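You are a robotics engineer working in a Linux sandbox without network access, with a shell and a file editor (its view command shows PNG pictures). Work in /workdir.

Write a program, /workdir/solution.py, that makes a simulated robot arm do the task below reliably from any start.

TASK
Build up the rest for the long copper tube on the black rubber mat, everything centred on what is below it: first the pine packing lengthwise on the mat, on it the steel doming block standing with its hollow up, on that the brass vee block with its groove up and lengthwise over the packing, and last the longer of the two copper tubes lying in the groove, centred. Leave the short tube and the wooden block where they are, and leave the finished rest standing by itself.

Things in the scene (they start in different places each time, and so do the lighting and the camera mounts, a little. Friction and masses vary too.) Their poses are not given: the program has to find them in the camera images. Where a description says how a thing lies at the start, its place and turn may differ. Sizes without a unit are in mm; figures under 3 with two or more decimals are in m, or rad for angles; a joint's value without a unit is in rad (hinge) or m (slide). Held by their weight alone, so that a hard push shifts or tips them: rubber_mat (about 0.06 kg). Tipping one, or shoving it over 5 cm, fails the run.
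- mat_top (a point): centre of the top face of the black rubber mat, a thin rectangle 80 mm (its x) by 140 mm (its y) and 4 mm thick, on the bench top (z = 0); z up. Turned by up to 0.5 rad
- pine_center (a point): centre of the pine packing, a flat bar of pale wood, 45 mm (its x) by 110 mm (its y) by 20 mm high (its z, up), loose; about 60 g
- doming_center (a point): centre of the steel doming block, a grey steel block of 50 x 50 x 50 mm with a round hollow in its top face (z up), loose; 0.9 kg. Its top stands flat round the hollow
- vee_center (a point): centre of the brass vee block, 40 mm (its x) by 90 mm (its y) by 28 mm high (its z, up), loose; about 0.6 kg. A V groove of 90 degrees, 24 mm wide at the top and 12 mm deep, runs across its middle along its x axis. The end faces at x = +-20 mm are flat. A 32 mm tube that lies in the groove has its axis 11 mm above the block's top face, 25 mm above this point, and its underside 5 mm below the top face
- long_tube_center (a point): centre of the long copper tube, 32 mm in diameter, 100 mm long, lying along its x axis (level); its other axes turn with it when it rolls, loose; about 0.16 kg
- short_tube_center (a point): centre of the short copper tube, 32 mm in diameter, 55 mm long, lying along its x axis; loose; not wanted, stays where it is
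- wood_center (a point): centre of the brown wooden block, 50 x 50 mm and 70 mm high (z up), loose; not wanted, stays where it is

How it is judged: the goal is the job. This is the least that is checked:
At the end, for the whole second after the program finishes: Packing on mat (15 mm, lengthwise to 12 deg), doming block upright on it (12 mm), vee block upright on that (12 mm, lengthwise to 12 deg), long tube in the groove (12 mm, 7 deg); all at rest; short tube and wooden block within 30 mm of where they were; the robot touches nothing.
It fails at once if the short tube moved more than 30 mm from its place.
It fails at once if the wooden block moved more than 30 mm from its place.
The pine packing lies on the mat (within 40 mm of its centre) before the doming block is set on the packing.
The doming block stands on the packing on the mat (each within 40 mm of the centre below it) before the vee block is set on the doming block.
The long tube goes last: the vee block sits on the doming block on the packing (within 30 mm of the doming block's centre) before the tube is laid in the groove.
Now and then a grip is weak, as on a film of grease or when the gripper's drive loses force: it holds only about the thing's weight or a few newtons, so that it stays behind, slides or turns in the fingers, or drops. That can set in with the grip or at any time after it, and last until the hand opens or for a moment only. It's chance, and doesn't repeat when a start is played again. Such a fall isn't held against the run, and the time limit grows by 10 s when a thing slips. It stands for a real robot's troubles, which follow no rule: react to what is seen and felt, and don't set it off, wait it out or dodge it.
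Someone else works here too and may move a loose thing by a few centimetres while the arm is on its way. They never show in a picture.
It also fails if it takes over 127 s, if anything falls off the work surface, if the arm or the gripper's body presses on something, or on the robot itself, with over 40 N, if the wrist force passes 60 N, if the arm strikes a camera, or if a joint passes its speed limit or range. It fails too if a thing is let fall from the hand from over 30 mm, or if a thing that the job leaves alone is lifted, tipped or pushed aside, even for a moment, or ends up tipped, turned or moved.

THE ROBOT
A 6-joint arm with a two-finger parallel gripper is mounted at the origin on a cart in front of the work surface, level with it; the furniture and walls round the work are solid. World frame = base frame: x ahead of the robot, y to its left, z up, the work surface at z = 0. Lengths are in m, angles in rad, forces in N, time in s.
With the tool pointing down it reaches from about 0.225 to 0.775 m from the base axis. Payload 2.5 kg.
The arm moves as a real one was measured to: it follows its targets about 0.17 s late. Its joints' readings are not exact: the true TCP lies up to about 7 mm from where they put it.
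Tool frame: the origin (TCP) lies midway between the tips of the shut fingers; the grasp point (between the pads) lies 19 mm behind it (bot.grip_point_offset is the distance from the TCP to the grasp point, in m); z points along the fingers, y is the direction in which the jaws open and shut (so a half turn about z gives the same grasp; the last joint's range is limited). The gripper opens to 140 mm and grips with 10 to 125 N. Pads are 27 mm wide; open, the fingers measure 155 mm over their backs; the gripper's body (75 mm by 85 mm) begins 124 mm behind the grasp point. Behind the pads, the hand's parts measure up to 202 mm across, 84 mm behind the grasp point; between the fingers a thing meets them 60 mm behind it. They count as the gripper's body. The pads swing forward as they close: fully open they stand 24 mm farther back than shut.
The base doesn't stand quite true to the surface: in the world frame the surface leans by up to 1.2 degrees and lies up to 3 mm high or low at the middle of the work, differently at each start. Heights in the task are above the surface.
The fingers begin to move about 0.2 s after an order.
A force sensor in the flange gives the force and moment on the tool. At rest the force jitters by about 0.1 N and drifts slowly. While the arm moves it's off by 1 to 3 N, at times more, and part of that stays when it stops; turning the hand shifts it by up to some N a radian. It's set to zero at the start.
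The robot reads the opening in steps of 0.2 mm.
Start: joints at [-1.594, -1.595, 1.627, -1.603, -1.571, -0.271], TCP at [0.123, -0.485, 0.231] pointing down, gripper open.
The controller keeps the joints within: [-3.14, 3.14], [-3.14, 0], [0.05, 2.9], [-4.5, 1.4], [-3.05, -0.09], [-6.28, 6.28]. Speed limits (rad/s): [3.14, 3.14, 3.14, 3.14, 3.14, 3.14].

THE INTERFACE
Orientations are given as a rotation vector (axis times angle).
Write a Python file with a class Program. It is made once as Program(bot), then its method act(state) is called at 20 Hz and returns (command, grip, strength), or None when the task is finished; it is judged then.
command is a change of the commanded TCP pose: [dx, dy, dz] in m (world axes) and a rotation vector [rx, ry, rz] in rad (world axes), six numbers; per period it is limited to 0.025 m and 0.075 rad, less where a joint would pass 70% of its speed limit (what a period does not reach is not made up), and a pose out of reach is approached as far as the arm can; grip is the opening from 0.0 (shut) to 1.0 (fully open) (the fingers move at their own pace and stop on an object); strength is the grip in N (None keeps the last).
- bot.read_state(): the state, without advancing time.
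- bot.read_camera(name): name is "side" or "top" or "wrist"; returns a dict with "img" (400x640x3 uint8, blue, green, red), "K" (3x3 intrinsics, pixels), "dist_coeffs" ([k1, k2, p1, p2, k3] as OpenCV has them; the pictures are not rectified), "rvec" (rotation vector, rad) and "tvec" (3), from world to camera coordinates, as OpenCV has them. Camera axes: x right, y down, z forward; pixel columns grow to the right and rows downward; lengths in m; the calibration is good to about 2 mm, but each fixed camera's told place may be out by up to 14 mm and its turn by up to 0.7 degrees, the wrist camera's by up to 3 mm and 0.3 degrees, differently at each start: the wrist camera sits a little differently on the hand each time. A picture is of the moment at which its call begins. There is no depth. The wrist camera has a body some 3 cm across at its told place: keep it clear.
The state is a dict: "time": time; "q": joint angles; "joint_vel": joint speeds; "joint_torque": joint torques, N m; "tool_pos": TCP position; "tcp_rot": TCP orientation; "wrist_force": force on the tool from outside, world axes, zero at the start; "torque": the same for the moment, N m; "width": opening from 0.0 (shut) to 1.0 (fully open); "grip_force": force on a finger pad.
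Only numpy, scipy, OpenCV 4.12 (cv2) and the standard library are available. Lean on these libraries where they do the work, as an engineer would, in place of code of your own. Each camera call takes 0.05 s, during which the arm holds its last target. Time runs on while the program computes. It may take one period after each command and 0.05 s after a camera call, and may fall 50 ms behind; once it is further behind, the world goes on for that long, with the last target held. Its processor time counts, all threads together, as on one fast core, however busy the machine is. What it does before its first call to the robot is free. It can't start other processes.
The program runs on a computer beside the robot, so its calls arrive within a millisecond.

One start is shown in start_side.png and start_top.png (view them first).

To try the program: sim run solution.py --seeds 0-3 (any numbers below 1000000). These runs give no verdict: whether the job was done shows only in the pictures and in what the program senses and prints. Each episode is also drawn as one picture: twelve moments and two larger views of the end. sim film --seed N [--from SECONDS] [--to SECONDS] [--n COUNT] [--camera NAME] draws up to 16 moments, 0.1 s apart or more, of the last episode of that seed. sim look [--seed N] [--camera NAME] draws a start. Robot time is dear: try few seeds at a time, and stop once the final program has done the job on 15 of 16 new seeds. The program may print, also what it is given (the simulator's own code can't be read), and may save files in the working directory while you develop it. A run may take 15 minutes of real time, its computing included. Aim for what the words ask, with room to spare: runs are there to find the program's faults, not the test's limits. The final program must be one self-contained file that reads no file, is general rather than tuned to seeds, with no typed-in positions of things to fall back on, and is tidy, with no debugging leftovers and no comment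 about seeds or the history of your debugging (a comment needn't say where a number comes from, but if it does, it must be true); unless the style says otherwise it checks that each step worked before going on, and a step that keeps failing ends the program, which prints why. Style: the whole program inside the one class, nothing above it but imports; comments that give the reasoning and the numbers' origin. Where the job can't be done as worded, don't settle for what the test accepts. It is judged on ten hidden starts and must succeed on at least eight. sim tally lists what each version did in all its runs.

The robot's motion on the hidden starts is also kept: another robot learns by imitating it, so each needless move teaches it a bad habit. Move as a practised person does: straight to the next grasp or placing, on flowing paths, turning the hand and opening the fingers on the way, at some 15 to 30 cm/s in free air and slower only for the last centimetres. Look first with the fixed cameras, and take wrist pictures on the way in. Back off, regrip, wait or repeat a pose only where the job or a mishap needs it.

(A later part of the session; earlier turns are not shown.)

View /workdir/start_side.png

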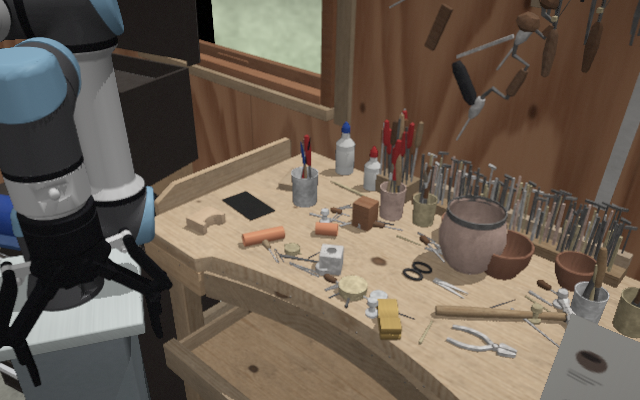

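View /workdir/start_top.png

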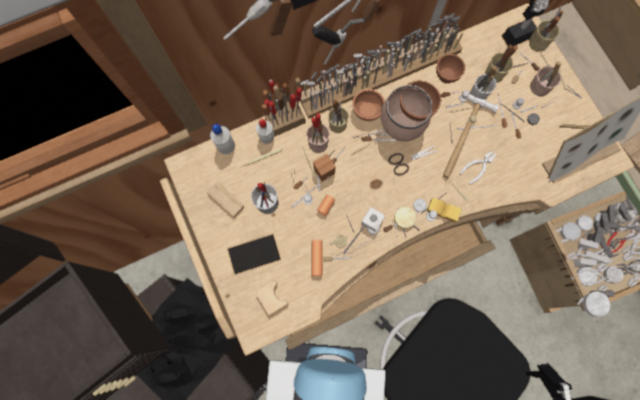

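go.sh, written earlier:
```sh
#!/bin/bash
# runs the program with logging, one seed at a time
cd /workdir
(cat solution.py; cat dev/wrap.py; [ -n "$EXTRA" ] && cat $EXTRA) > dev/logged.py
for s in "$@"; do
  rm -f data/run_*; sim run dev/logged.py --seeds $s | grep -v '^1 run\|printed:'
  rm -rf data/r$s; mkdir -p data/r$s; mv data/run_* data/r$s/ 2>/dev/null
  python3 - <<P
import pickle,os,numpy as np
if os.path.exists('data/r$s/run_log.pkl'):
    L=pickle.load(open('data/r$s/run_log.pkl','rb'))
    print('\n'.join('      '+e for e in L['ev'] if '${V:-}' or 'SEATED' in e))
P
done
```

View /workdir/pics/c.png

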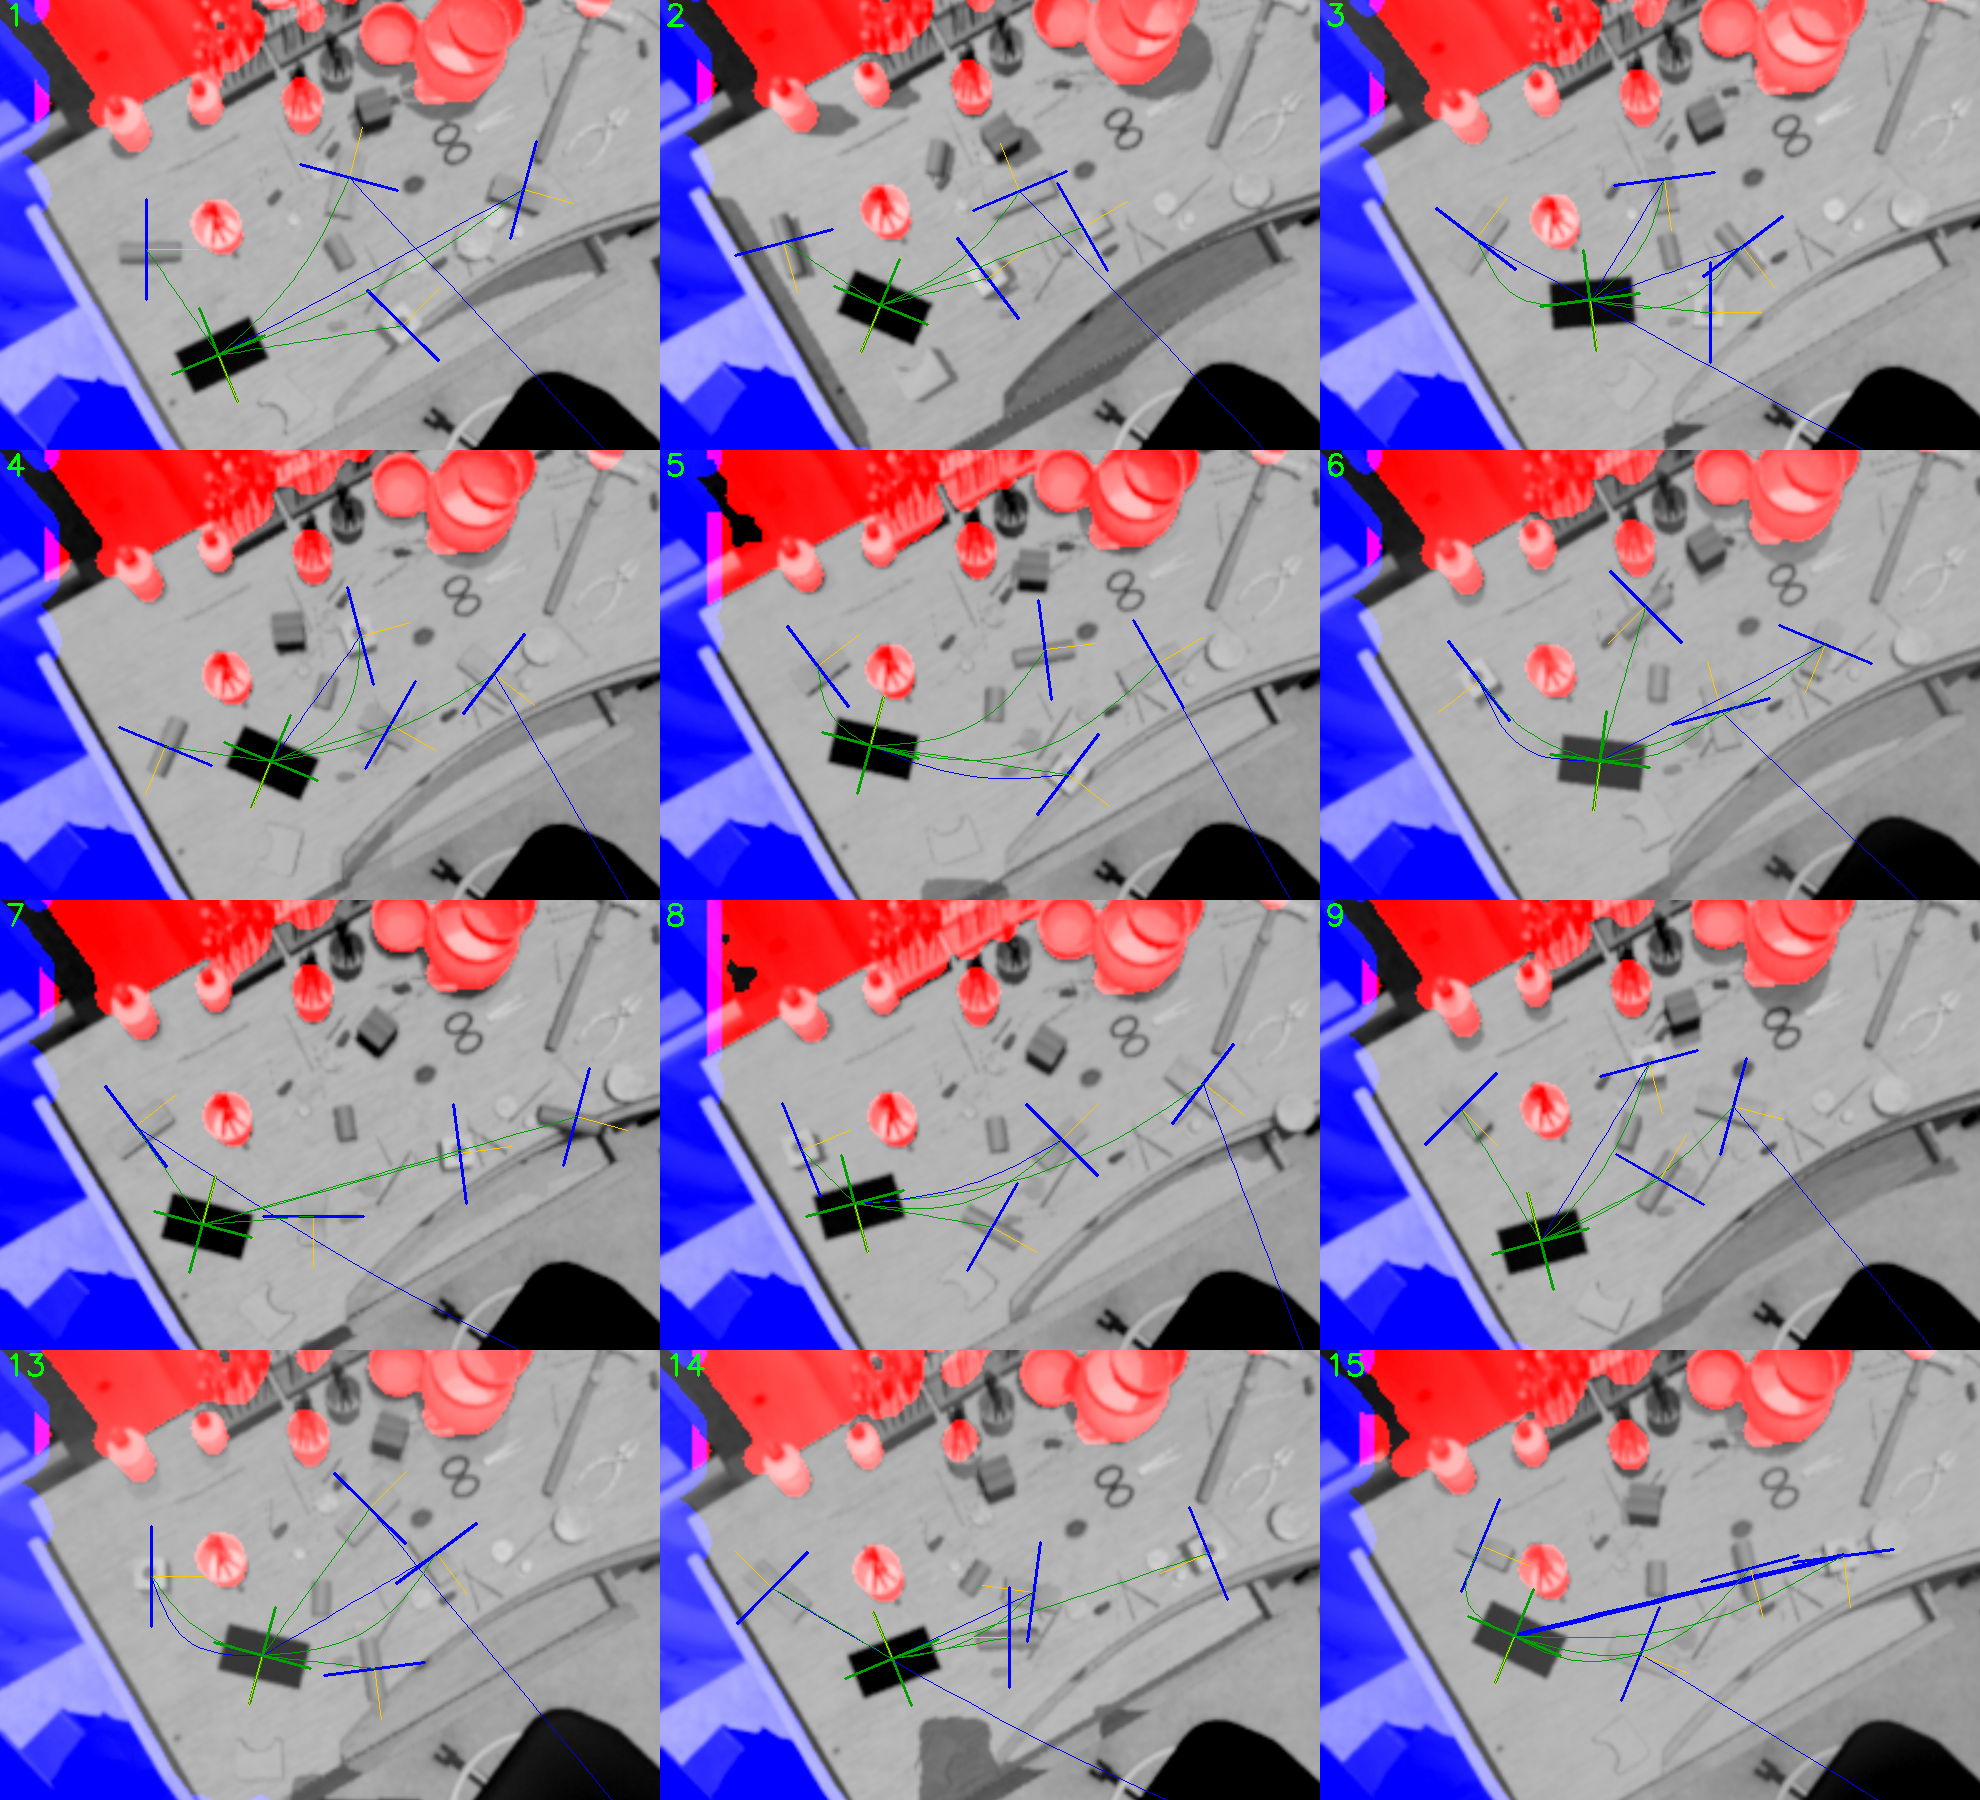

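```bash
cd /workdir; python3 - <<'E'
import sys; sys.path.insert(0,'dev')
from ed import rep
rep("(0, 0.025, -0.025, 0.05, -0.05, 0.08, -0.08)","(0, 0.025, -0.025, 0.05, -0.05, 0.08, -0.08, 0.11, -0.11)")
rep("(0.2, room(clutter) + 0.012)","(0.21, room(clutter) + 0.012)")
E
V=1 dev/go.sh 2; dev/go.sh 3 14 15 7
```

```text
seed 2: ran (32.82 s, 0.53 s of it while the program computed)
  peaks (forces smoothed over 0.04 s; joint_speed as a share of its limit): {'wrist_N': 42.49, 'joint_speed': 0.44}; upsets: ['pine_packing was moved 19 mm at 3.1 s']
    7.7 s: the packing sits 6 mm and 0 degrees off its place on the mat.
    10.9 s: the packing is not in the fingers.
    The rest is built.
seed 2 drawn, picture: /workdir/pics/film_32_2.png
      0.00 fly None [122.6, -484.7, 231.2, -1323.0] [645.4, 9.4, -7.1, 392.7] bow [-0.0, 0.0] h 0.115 len 0.72 cost 2.08 namespace(turn=1.5707963267948966, span=0.11, play=0.022, cost=0.4)
      4.17   end touch False hand-goal [-0.3, -0.4, 13.0] goal [658.4, -4.6, -0.5, 370.2] inhand 
      4.53 fly packing [658.4, -4.6, -0.1, 370.2] [451.2, 229.9, -3.1, -392.7] bow [-37.5, -33.1] h 0.078 len 0.33 cost 0.64 namespace(turn=1.5707963267948966, span=0.11, play=0.022, cost=0.4)
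      6.83   end touch True hand-goal [-0.3, -0.5, 16.0] goal [447.2, 234.7, -11.7, -402.7] inhand [6.3, -3.7, 28.4, 1571.0, 14.3]
      7.67   SEATED packing [0.4, 6.1, 17.7, 2.8] touch 16.0
      7.67 fly None [447.2, 234.7, 95.2, -402.7] [452.0, 235.0, 29.0, -1970.5] bow [-0.0, 0.0] h 0.115 len 0.44 cost 1.10 namespace(turn=0.0, span=0.045, play=0.03, cost=0.0)
      10.03   end touch False hand-goal [0.5, 0.0, 11.2] goal [442.1, 223.9, 40.2, -1972.2] inhand 
      11.82 fly None [442.1, 223.9, 130.0, -1972.2] [443.5, 238.7, 16.8, -1971.8] bow [-0.0, 0.0] h 0.115 len 0.01 cost 0.64 namespace(turn=0.0, span=0.045, play=0.03, cost=0.0)
      12.78   end touch False hand-goal [0.1, -0.0, 12.5] goal [447.7, 237.4, 13.1, -1970.6] inhand 
      13.12 fly packing [447.7, 237.4, 13.3, -1970.6] [452.9, 228.6, 14.8, -1975.2] bow [0.0, 0.0] h 0.090 len 0.01 cost 0.28 namespace(turn=0.0, span=0.045, play=0.03, cost=0.0)
      14.43   end touch True hand-goal [-0.1, -0.0, 4.9] goal [456.9, 231.9, 8.8, -1989.5] inhand [3.8, -1.7, 11.9, 15.7, -77.2]
      15.18   SEATED packing [3.9, 0.2, 2.7, -16.5] touch 4.9
      15.18 fly None [456.9, 231.9, 82.5, -1989.5] [497.0, 57.2, 10.5, -2541.0] bow [0.0, 0.0] h 0.115 len 0.18 cost 1.03 namespace(turn=0.0, span=0.05, play=0.03, cost=0.0)
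      16.68   end touch False hand-goal [-0.0, 0.0, 10.0] goal [501.3, 57.4, 13.8, -2544.0] inhand 
      17.02 fly doming block [501.3, 57.4, 13.8, -2544.0] [457.7, 229.3, 44.6, -1990.3] bow [-0.0, -0.0] h 0.098 len 0.18 cost 0.49 namespace(turn=0.0, span=0.05, play=0.03, cost=0.0)
      19.07   end touch True hand-goal [-0.4, -0.2, 5.2] goal [457.8, 230.6, 35.5, -1998.2] inhand [-0.1, 0.2, 13.6, 9.1, 22.5]
      19.73   SEATED doming block [-0.2, 0.3, 3.2, -10.9] touch 5.2
      19.73 fly None [457.8, 230.6, 93.9, -1998.2] [576.7, -92.6, 3.8, -1045.4] bow [0.0, 0.0] h 0.115 len 0.34 cost 1.44 namespace(turn=0.0, span=0.04, play=0.03, cost=0.0)
      21.88   end touch False hand-goal [0.0, -0.0, 9.7] goal [577.6, -92.2, 5.8, -1042.4] inhand 
      22.23 fly vee block [577.6, -92.2, 5.8, -1042.4] [457.8, 230.9, 83.2, -1989.0] bow [-0.0, -0.0] h 0.113 len 0.34 cost 0.72 namespace(turn=0.0, span=0.04, play=0.03, cost=0.0)
      25.23   end touch True hand-goal [-0.4, -0.1, 1.0] goal [457.2, 230.5, 83.4, -1981.8] inhand [-0.5, 0.4, 7.8, -7.3, -2.8]
      25.77   SEATED vee block [-0.8, -0.4, 1.3, 8.0] touch 1.0
      25.77 fly None [457.2, 230.5, 113.9, -1981.8] [549.5, 382.5, 16.0, -2830.7] bow [-0.0, 0.0] h 0.127 len 0.24 cost 1.29 namespace(turn=0.0, span=0.032, play=0.03, cost=0.0)
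      27.52   end touch False hand-goal [-0.1, -0.0, 10.0] goal [552.3, 382.8, 16.5, -2837.3] inhand 
      27.88 fly long tube [552.3, 382.8, 16.5, -2837.3] [457.0, 230.5, 110.9, -3551.9] bow [0.0, -0.0] h 0.141 len 0.20 cost 0.64 namespace(turn=0.0, span=0.032, play=0.03, cost=0.0)
      30.68   end touch True hand-goal [-0.1, -0.2, -1.4] goal [457.6, 229.0, 111.5, -3553.9] inhand [0.2, 0.0, 6.7, -4.2, -2.3]
      31.52   SEATED long tube [-0.2, -0.2, -1.5, -3.6] touch -1.4
seed 3: ran (28.03 s, 0.53 s of it while the program computed)
  peaks (forces smoothed over 0.04 s; joint_speed as a share of its limit): {'wrist_N': 14.07, 'joint_speed': 0.4}; upsets: ['pine_packing was moved 25 mm at 3.5 s']
    The rest is built.
seed 3 drawn, picture: /workdir/pics/film_33_3.png
      9.23   SEATED packing [-1.2, 2.0, 0.3, -1.9] touch -5.3
      14.48   SEATED doming block [-0.9, -0.5, 4.0, -13.3] touch 3.0
      20.78   SEATED vee block [-0.7, 0.4, 5.3, 3.5] touch 6.4
      26.73   SEATED long tube [-0.1, -0.5, 0.3, 7.1] touch 0.6
seed 14: ran (28.86 s, 0.46 s of it while the program computed)
  peaks (forces smoothed over 0.04 s; joint_speed as a share of its limit): {'wrist_N': 11.03, 'joint_speed': 0.46}
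    The rest is built.
seed 14 drawn, picture: /workdir/pics/film_34_14.png
      8.71   SEATED packing [-0.1, 0.3, 5.0, -5.4] touch 3.2
      16.01   SEATED doming block [-0.8, 0.1, 4.7, -15.6] touch 4.4
      21.41   SEATED vee block [-0.2, 0.2, 1.1, 3.1] touch 0.2
      27.56   SEATED long tube [-0.0, 0.4, -2.2, -16.9] touch -1.2
seed 15: ran (30.65 s, 0.5 s of it while the program computed)
  peaks (forces smoothed over 0.04 s; joint_speed as a share of its limit): {'wrist_N': 13.82, 'joint_speed': 0.39}
    The rest is built.
seed 15 drawn, picture: /workdir/pics/film_35_15.png
      7.30   SEATED packing [1.2, 2.3, 0.7, 1.3] touch 2.2
      15.85   SEATED doming block [-0.5, -0.6, -2.8, -18.5] touch -1.8
      22.30   SEATED vee block [-0.6, 0.1, -1.1, 12.3] touch -3.1
      29.35   SEATED long tube [-0.4, -1.6, 1.5, -3.5] touch 3.1
seed 7: ran (37.87 s, 0.52 s of it while the program computed)
  peaks (forces smoothed over 0.04 s; joint_speed as a share of its limit): {'wrist_N': 21.21, 'joint_speed': 0.32}
    16.6 s: the doming block is not where it was let go.
    19.2 s: the doming block is not where it was let go.
    27.7 s: the vee block sits 9 mm and 12 degrees off its place on the doming block.
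    30.8 s: the vee block sits 4 mm and 5 degrees off its place on the doming block.
    33.6 s: the vee block sits 23 mm and 3 degrees off its place on the doming block.
    36.6 s: the vee block sits 8 mm and 5 degrees off its place on the doming block.
    Stopped: the vee block is not in place after 4 attempts.
seed 7 drawn, picture: /workdir/pics/film_36_7.png
      9.47   SEATED packing [0.1, 3.8, -0.7, -25.1] touch -4.0
      21.67   SEATED doming block [0.1, 0.6, -4.0, -0.1] touch -2.1
      27.72   SEATED vee block [7.4, -5.3, 4.5, -216.7] touch 4.3
      30.77   SEATED vee block [3.2, -2.7, 4.6, -94.6] touch 4.7
      33.62   SEATED vee block [-22.8, -2.3, 4.1, -47.0] touch 4.2
      36.57   SEATED vee block [-7.4, 3.6, 4.3, 85.1] touch 5.4
```

```bash
cd /workdir; python3 dev/show.py 7 14.5 28 f | cut -c1-130 | awk 'NR<200'; python3 dev/show.py 7 14.5 28 p
```

View /workdir/pics/c.png

```text
14.52 doming block [ 0.439  0.243  0.086 -1.853] [  439.2   242.8    99.2 -1828.1    12.6] sight 0.65 match 1.00
14.52 packing [ 0.439  0.243  0.086 -1.853] [  431.5   267.2    17.8 -1825.1] sight 0.23 match 1.00
14.72 doming block [ 0.433  0.263  0.066 -1.873] [  433.2   262.8    77.9 -1859.4     6.8] sight 0.65 match 1.00
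14.72 packing [ 0.433  0.263  0.066 -1.873] [  431.2   267.3    17.6 -1815.5] sight 0.31 match 1.00
15.77 doming block [ 0.432  0.267  0.044 -1.872] [  431.4   265.9    56.4 -1876.1] sight 0.72 match 0.71
15.97 doming block [ 0.432  0.267  0.046 -1.872] [  431.1   264.8    59.2 -1883.2] sight 0.93 match 0.60
16.17 doming block [ 0.432  0.267  0.065 -1.872] [  431.5   265.6    57.2 -1865.9] sight 1.00 match 0.50
16.37 doming block [ 0.433  0.267  0.102 -1.872] [  431.4   265.2    59.  -1863.1] sight 1.00 match 0.65
16.77 packing [ 0.433  0.267  0.149 -1.872] [  433.4   265.3    31.7 -1860. ] sight 1.00 match 0.72
16.77 doming block [ 0.433  0.267  0.149 -1.872] [ 431.7  266.1   56.9 1289.3] sight 1.00 match 1.00
16.77 doming block [ 0.433  0.267  0.149 -1.872] [ 431.7  265.9   57.5 1287.8] sight 1.00 match 1.00
16.92 doming block [ 0.432  0.267  0.15  -1.869] [ 431.9  265.6   58.3 1271.9] sight 1.00 match 0.80
17.12 doming block [ 0.432  0.266  0.136 -1.861] [ 431.4  264.7   60.7 1255. ] sight 1.00 match 0.75
17.12 doming block [ 0.432  0.266  0.136 -1.861] [ 431.7  265.7   57.7 1280. ] sight 1.00 match 0.90
17.32 doming block [ 0.432  0.266  0.106 -1.866] [ 431.4  265.2   58.6 1271.1] sight 1.00 match 0.62
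17.32 doming block [ 0.432  0.266  0.106 -1.866] [ 431.5  265.5   57.6 1283.7] sight 1.00 match 0.50
18.07 doming block [ 0.432  0.266  0.047 -1.864] [  432.2   265.8    59.1 -1861.2    36.8] sight 0.65 match 0.86
18.07 packing [ 0.432  0.266  0.047 -1.864] [  431.3   266.8    19.5 -1822. ] sight 0.31 match 1.00
18.37 doming block [ 0.432  0.266  0.047 -1.857] [  431.8   266.     57.5 -1879.1] sight 0.75 match 0.61
18.57 doming block [ 0.432  0.266  0.049 -1.855] [  431.4   265.     59.6 -1866.8] sight 1.00 match 0.70
18.77 doming block [ 0.433  0.266  0.068 -1.855] [  431.2   264.7    61.5 -1882.8] sight 1.00 match 0.75
18.97 doming block [ 0.433  0.267  0.105 -1.855] [  431.8   265.7    58.9 -1838.9] sight 1.00 match 0.50
19.37 packing [ 0.433  0.267  0.152 -1.855] [  433.5   265.3    32.4 -1860.9] sight 1.00 match 0.72
19.37 doming block [ 0.433  0.267  0.152 -1.855] [ 432.2  266.6   56.6 1315.3] sight 1.00 match 0.95
19.37 doming block [ 0.433  0.267  0.152 -1.855] [ 432.3  265.8   59.4 1344.6] sight 1.00 match 0.90
19.52 doming block [ 0.433  0.267  0.153 -1.852] [ 432.1  266.3   57.9 1288.2] sight 1.00 match 0.88
19.72 doming block [ 0.433  0.267  0.138 -1.839] [ 432.   266.2   57.5 1290. ] sight 1.00 match 0.95
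19.92 doming block [ 0.433  0.266  0.108 -1.85 ] [ 431.8  265.7   58.5 1282.6] sight 1.00 match 0.80
19.92 doming block [ 0.433  0.266  0.108 -1.85 ] [ 431.6  265.4   59.5 1292.2] sight 1.00 match 0.25
20.67 doming block [ 0.432  0.266  0.047 -1.856] [  432.6   266.5    58.3 -1846.2    34.8] sight 0.65 match 0.86
20.67 packing [ 0.432  0.266  0.047 -1.856] [  431.2   267.1    17.7 -1815.9] sight 0.31 match 1.00
20.97 doming block [ 0.433  0.266  0.047 -1.859] [  432.9   267.2    56.1 -1837.1] sight 0.70 match 0.69
21.17 doming block [ 0.434  0.266  0.049 -1.86 ] [  432.7   265.8    58.4 -1870.9] sight 0.97 match 0.50
21.37 doming block [ 0.434  0.266  0.069 -1.861] [  432.9   266.4    56.5 -1852.9] sight 1.00 match 0.80
21.57 doming block [ 0.434  0.266  0.105 -1.86 ] [  433.    266.8    56.3 -1858.2] sight 1.00 match 1.00
21.97 vee block [ 0.431  0.26   0.145 -1.897] [446.1  88.4  19.1 -51.4] sight 0.88 match 1.00
22.17 vee block [ 0.432  0.244  0.143 -2.018] [446.4  88.1  19.1 -53.4] sight 1.00 match 1.00
22.37 vee block [ 0.435  0.22   0.139 -2.2  ] [447.1  87.6  17.8 -52.6] sight 1.00 match 1.00
22.57 vee block [ 0.437  0.194  0.134 -2.394] [446.5  87.3  20.  -51.7] sight 1.00 match 1.00
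22.77 vee block [ 0.44   0.168  0.129 -2.589] [447.1  86.1  17.5 -52.5] sight 1.00 match 1.00
22.97 vee block [ 0.441  0.142  0.125 -2.783] [447.1  85.5  17.9 -52.8] sight 0.78 match 1.00
23.17 vee block [ 0.443  0.116  0.118 -2.971] [447.1  85.   16.9 -47.3] sight 0.78 match 1.00
23.37 vee block [ 0.445  0.096  0.095 -3.11 ] [446.5  84.7  17.4 -46.8] sight 1.00 match 1.00
23.57 vee block [0.446 0.087 0.057 3.111] [446.   84.6  17.9 -48.7] sight 1.00 match 1.00
24.32 vee block [0.448 0.085 0.009 3.094] [ 444.1   84.8   17.2 3091.8   17. ] sight 0.71 match 1.00
24.52 vee block [0.441 0.085 0.019 3.1  ] [ 437.8   84.5   27.4 3095.8   15.3] sight 0.71 match 1.00
24.72 vee block [0.45  0.085 0.05  3.091] [ 446.7   84.5   58.5 3085.2   15.4] sight 0.71 match 1.00
24.72 doming block [0.45  0.085 0.05  3.091] [  431.7   260.7    58.  -1843.7] sight 0.88 match 0.67
24.72 doming block [0.45  0.085 0.05  3.091] [  431.8   261.1    57.6 -1844.7] sight 0.88 match 0.67
24.92 vee block [0.454 0.088 0.088 3.112] [ 450.7   88.3   95.9 3114.3   15.8] sight 0.71 match 1.00
24.92 doming block [0.454 0.088 0.088 3.112] [  432.8   262.7    55.8 -1853.4] sight 1.00 match 0.80
24.92 doming block [0.454 0.088 0.088 3.112] [  432.8   262.7    55.8 -1852.7] sight 1.00 match 0.80
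25.12 vee block [ 0.454  0.102  0.111 -3.073] [  450.3   101.8   119.6 -3073.1    17.8] sight 0.71 match 1.00
25.12 doming block [ 0.454  0.102  0.111 -3.073] [  433.2   263.3    55.5 -1854.9] sight 1.00 match 0.80
25.12 doming block [ 0.454  0.102  0.111 -3.073] [  433.2   263.1    55.8 -1853.8] sight 1.00 match 0.80
25.32 vee block [ 0.452  0.127  0.116 -2.904] [  449.1   125.1   124.7 -2911.3    19.9] sight 0.71 match 1.00
25.32 doming block [ 0.452  0.127  0.116 -2.904] [  433.    263.1    57.  -1865.5] sight 0.93 match 0.80
25.32 doming block [ 0.452  0.127  0.116 -2.904] [  433.1   263.2    56.8 -1865.2] sight 0.93 match 0.80
25.52 vee block [ 0.451  0.153  0.117 -2.713] [  447.8   151.4   125.3 -2715.7    19.3] sight 0.71 match 1.00
25.52 doming block [ 0.451  0.153  0.117 -2.713] [  433.8   265.9    53.5 -1847.6] sight 0.60 match 0.71
25.52 doming block [ 0.451  0.153  0.117 -2.713] [  428.8   254.5    77.1 -2090.8] sight 0.57 match 0.40
25.72 vee block [ 0.449  0.18   0.117 -2.519] [  446.6   177.6   125.4 -2522.5    11.3] sight 0.71 match 1.00
25.72 doming block [ 0.449  0.18   0.117 -2.519] [  434.5   273.6    38.5 -1832.7] sight 0.25 match 1.00
25.92 vee block [ 0.447  0.206  0.117 -2.325] [  444.9   203.6   125.1 -2324.2    22.5] sight 0.71 match 1.00
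25.92 doming block [ 0.447  0.206  0.117 -2.325] [  433.9   269.5    46.7 -1876.3] sight 0.20 match 1.00
26.12 vee block [ 0.445  0.233  0.117 -2.134] [  443.7   229.2   125.2 -2138.5    10.2] sight 0.71 match 1.00
26.12 doming block [ 0.445  0.233  0.117 -2.134] None
26.12 doming block [ 0.445  0.233  0.117 -2.134] [  428.    267.7    49.4 -1953.7] sight 0.20 match 0.75
26.32 vee block [ 0.443  0.255  0.108 -1.97 ] [  442.4   251.4   116.7 -1970.3    14. ] sight 0.71 match 1.00
26.32 doming block [ 0.443  0.255  0.108 -1.97 ] None
26.32 doming block [ 0.443  0.255  0.108 -1.97 ] None
27.22 vee block [ 0.43   0.27   0.087 -1.849] [  421.6   267.1    94.8 -1833.6] sight 0.90 match 1.00
27.42 vee block [ 0.453  0.269  0.093 -1.875] [  421.5   268.5    98.3 -1935.2] sight 0.83 match 0.44
27.42 vee block [ 0.453  0.269  0.093 -1.875] [  441.5   261.1    95.1 -2070.7] sight 1.00 match 1.00
27.62 vee block [ 0.429  0.271  0.12  -1.843] [  441.4   261.2    95.7 -2069.9] sight 0.81 match 1.00
27.82 vee block [ 0.412  0.272  0.156 -1.828] [  441.2   261.2    96.6 -2072.6] sight 0.76 match 1.00
```

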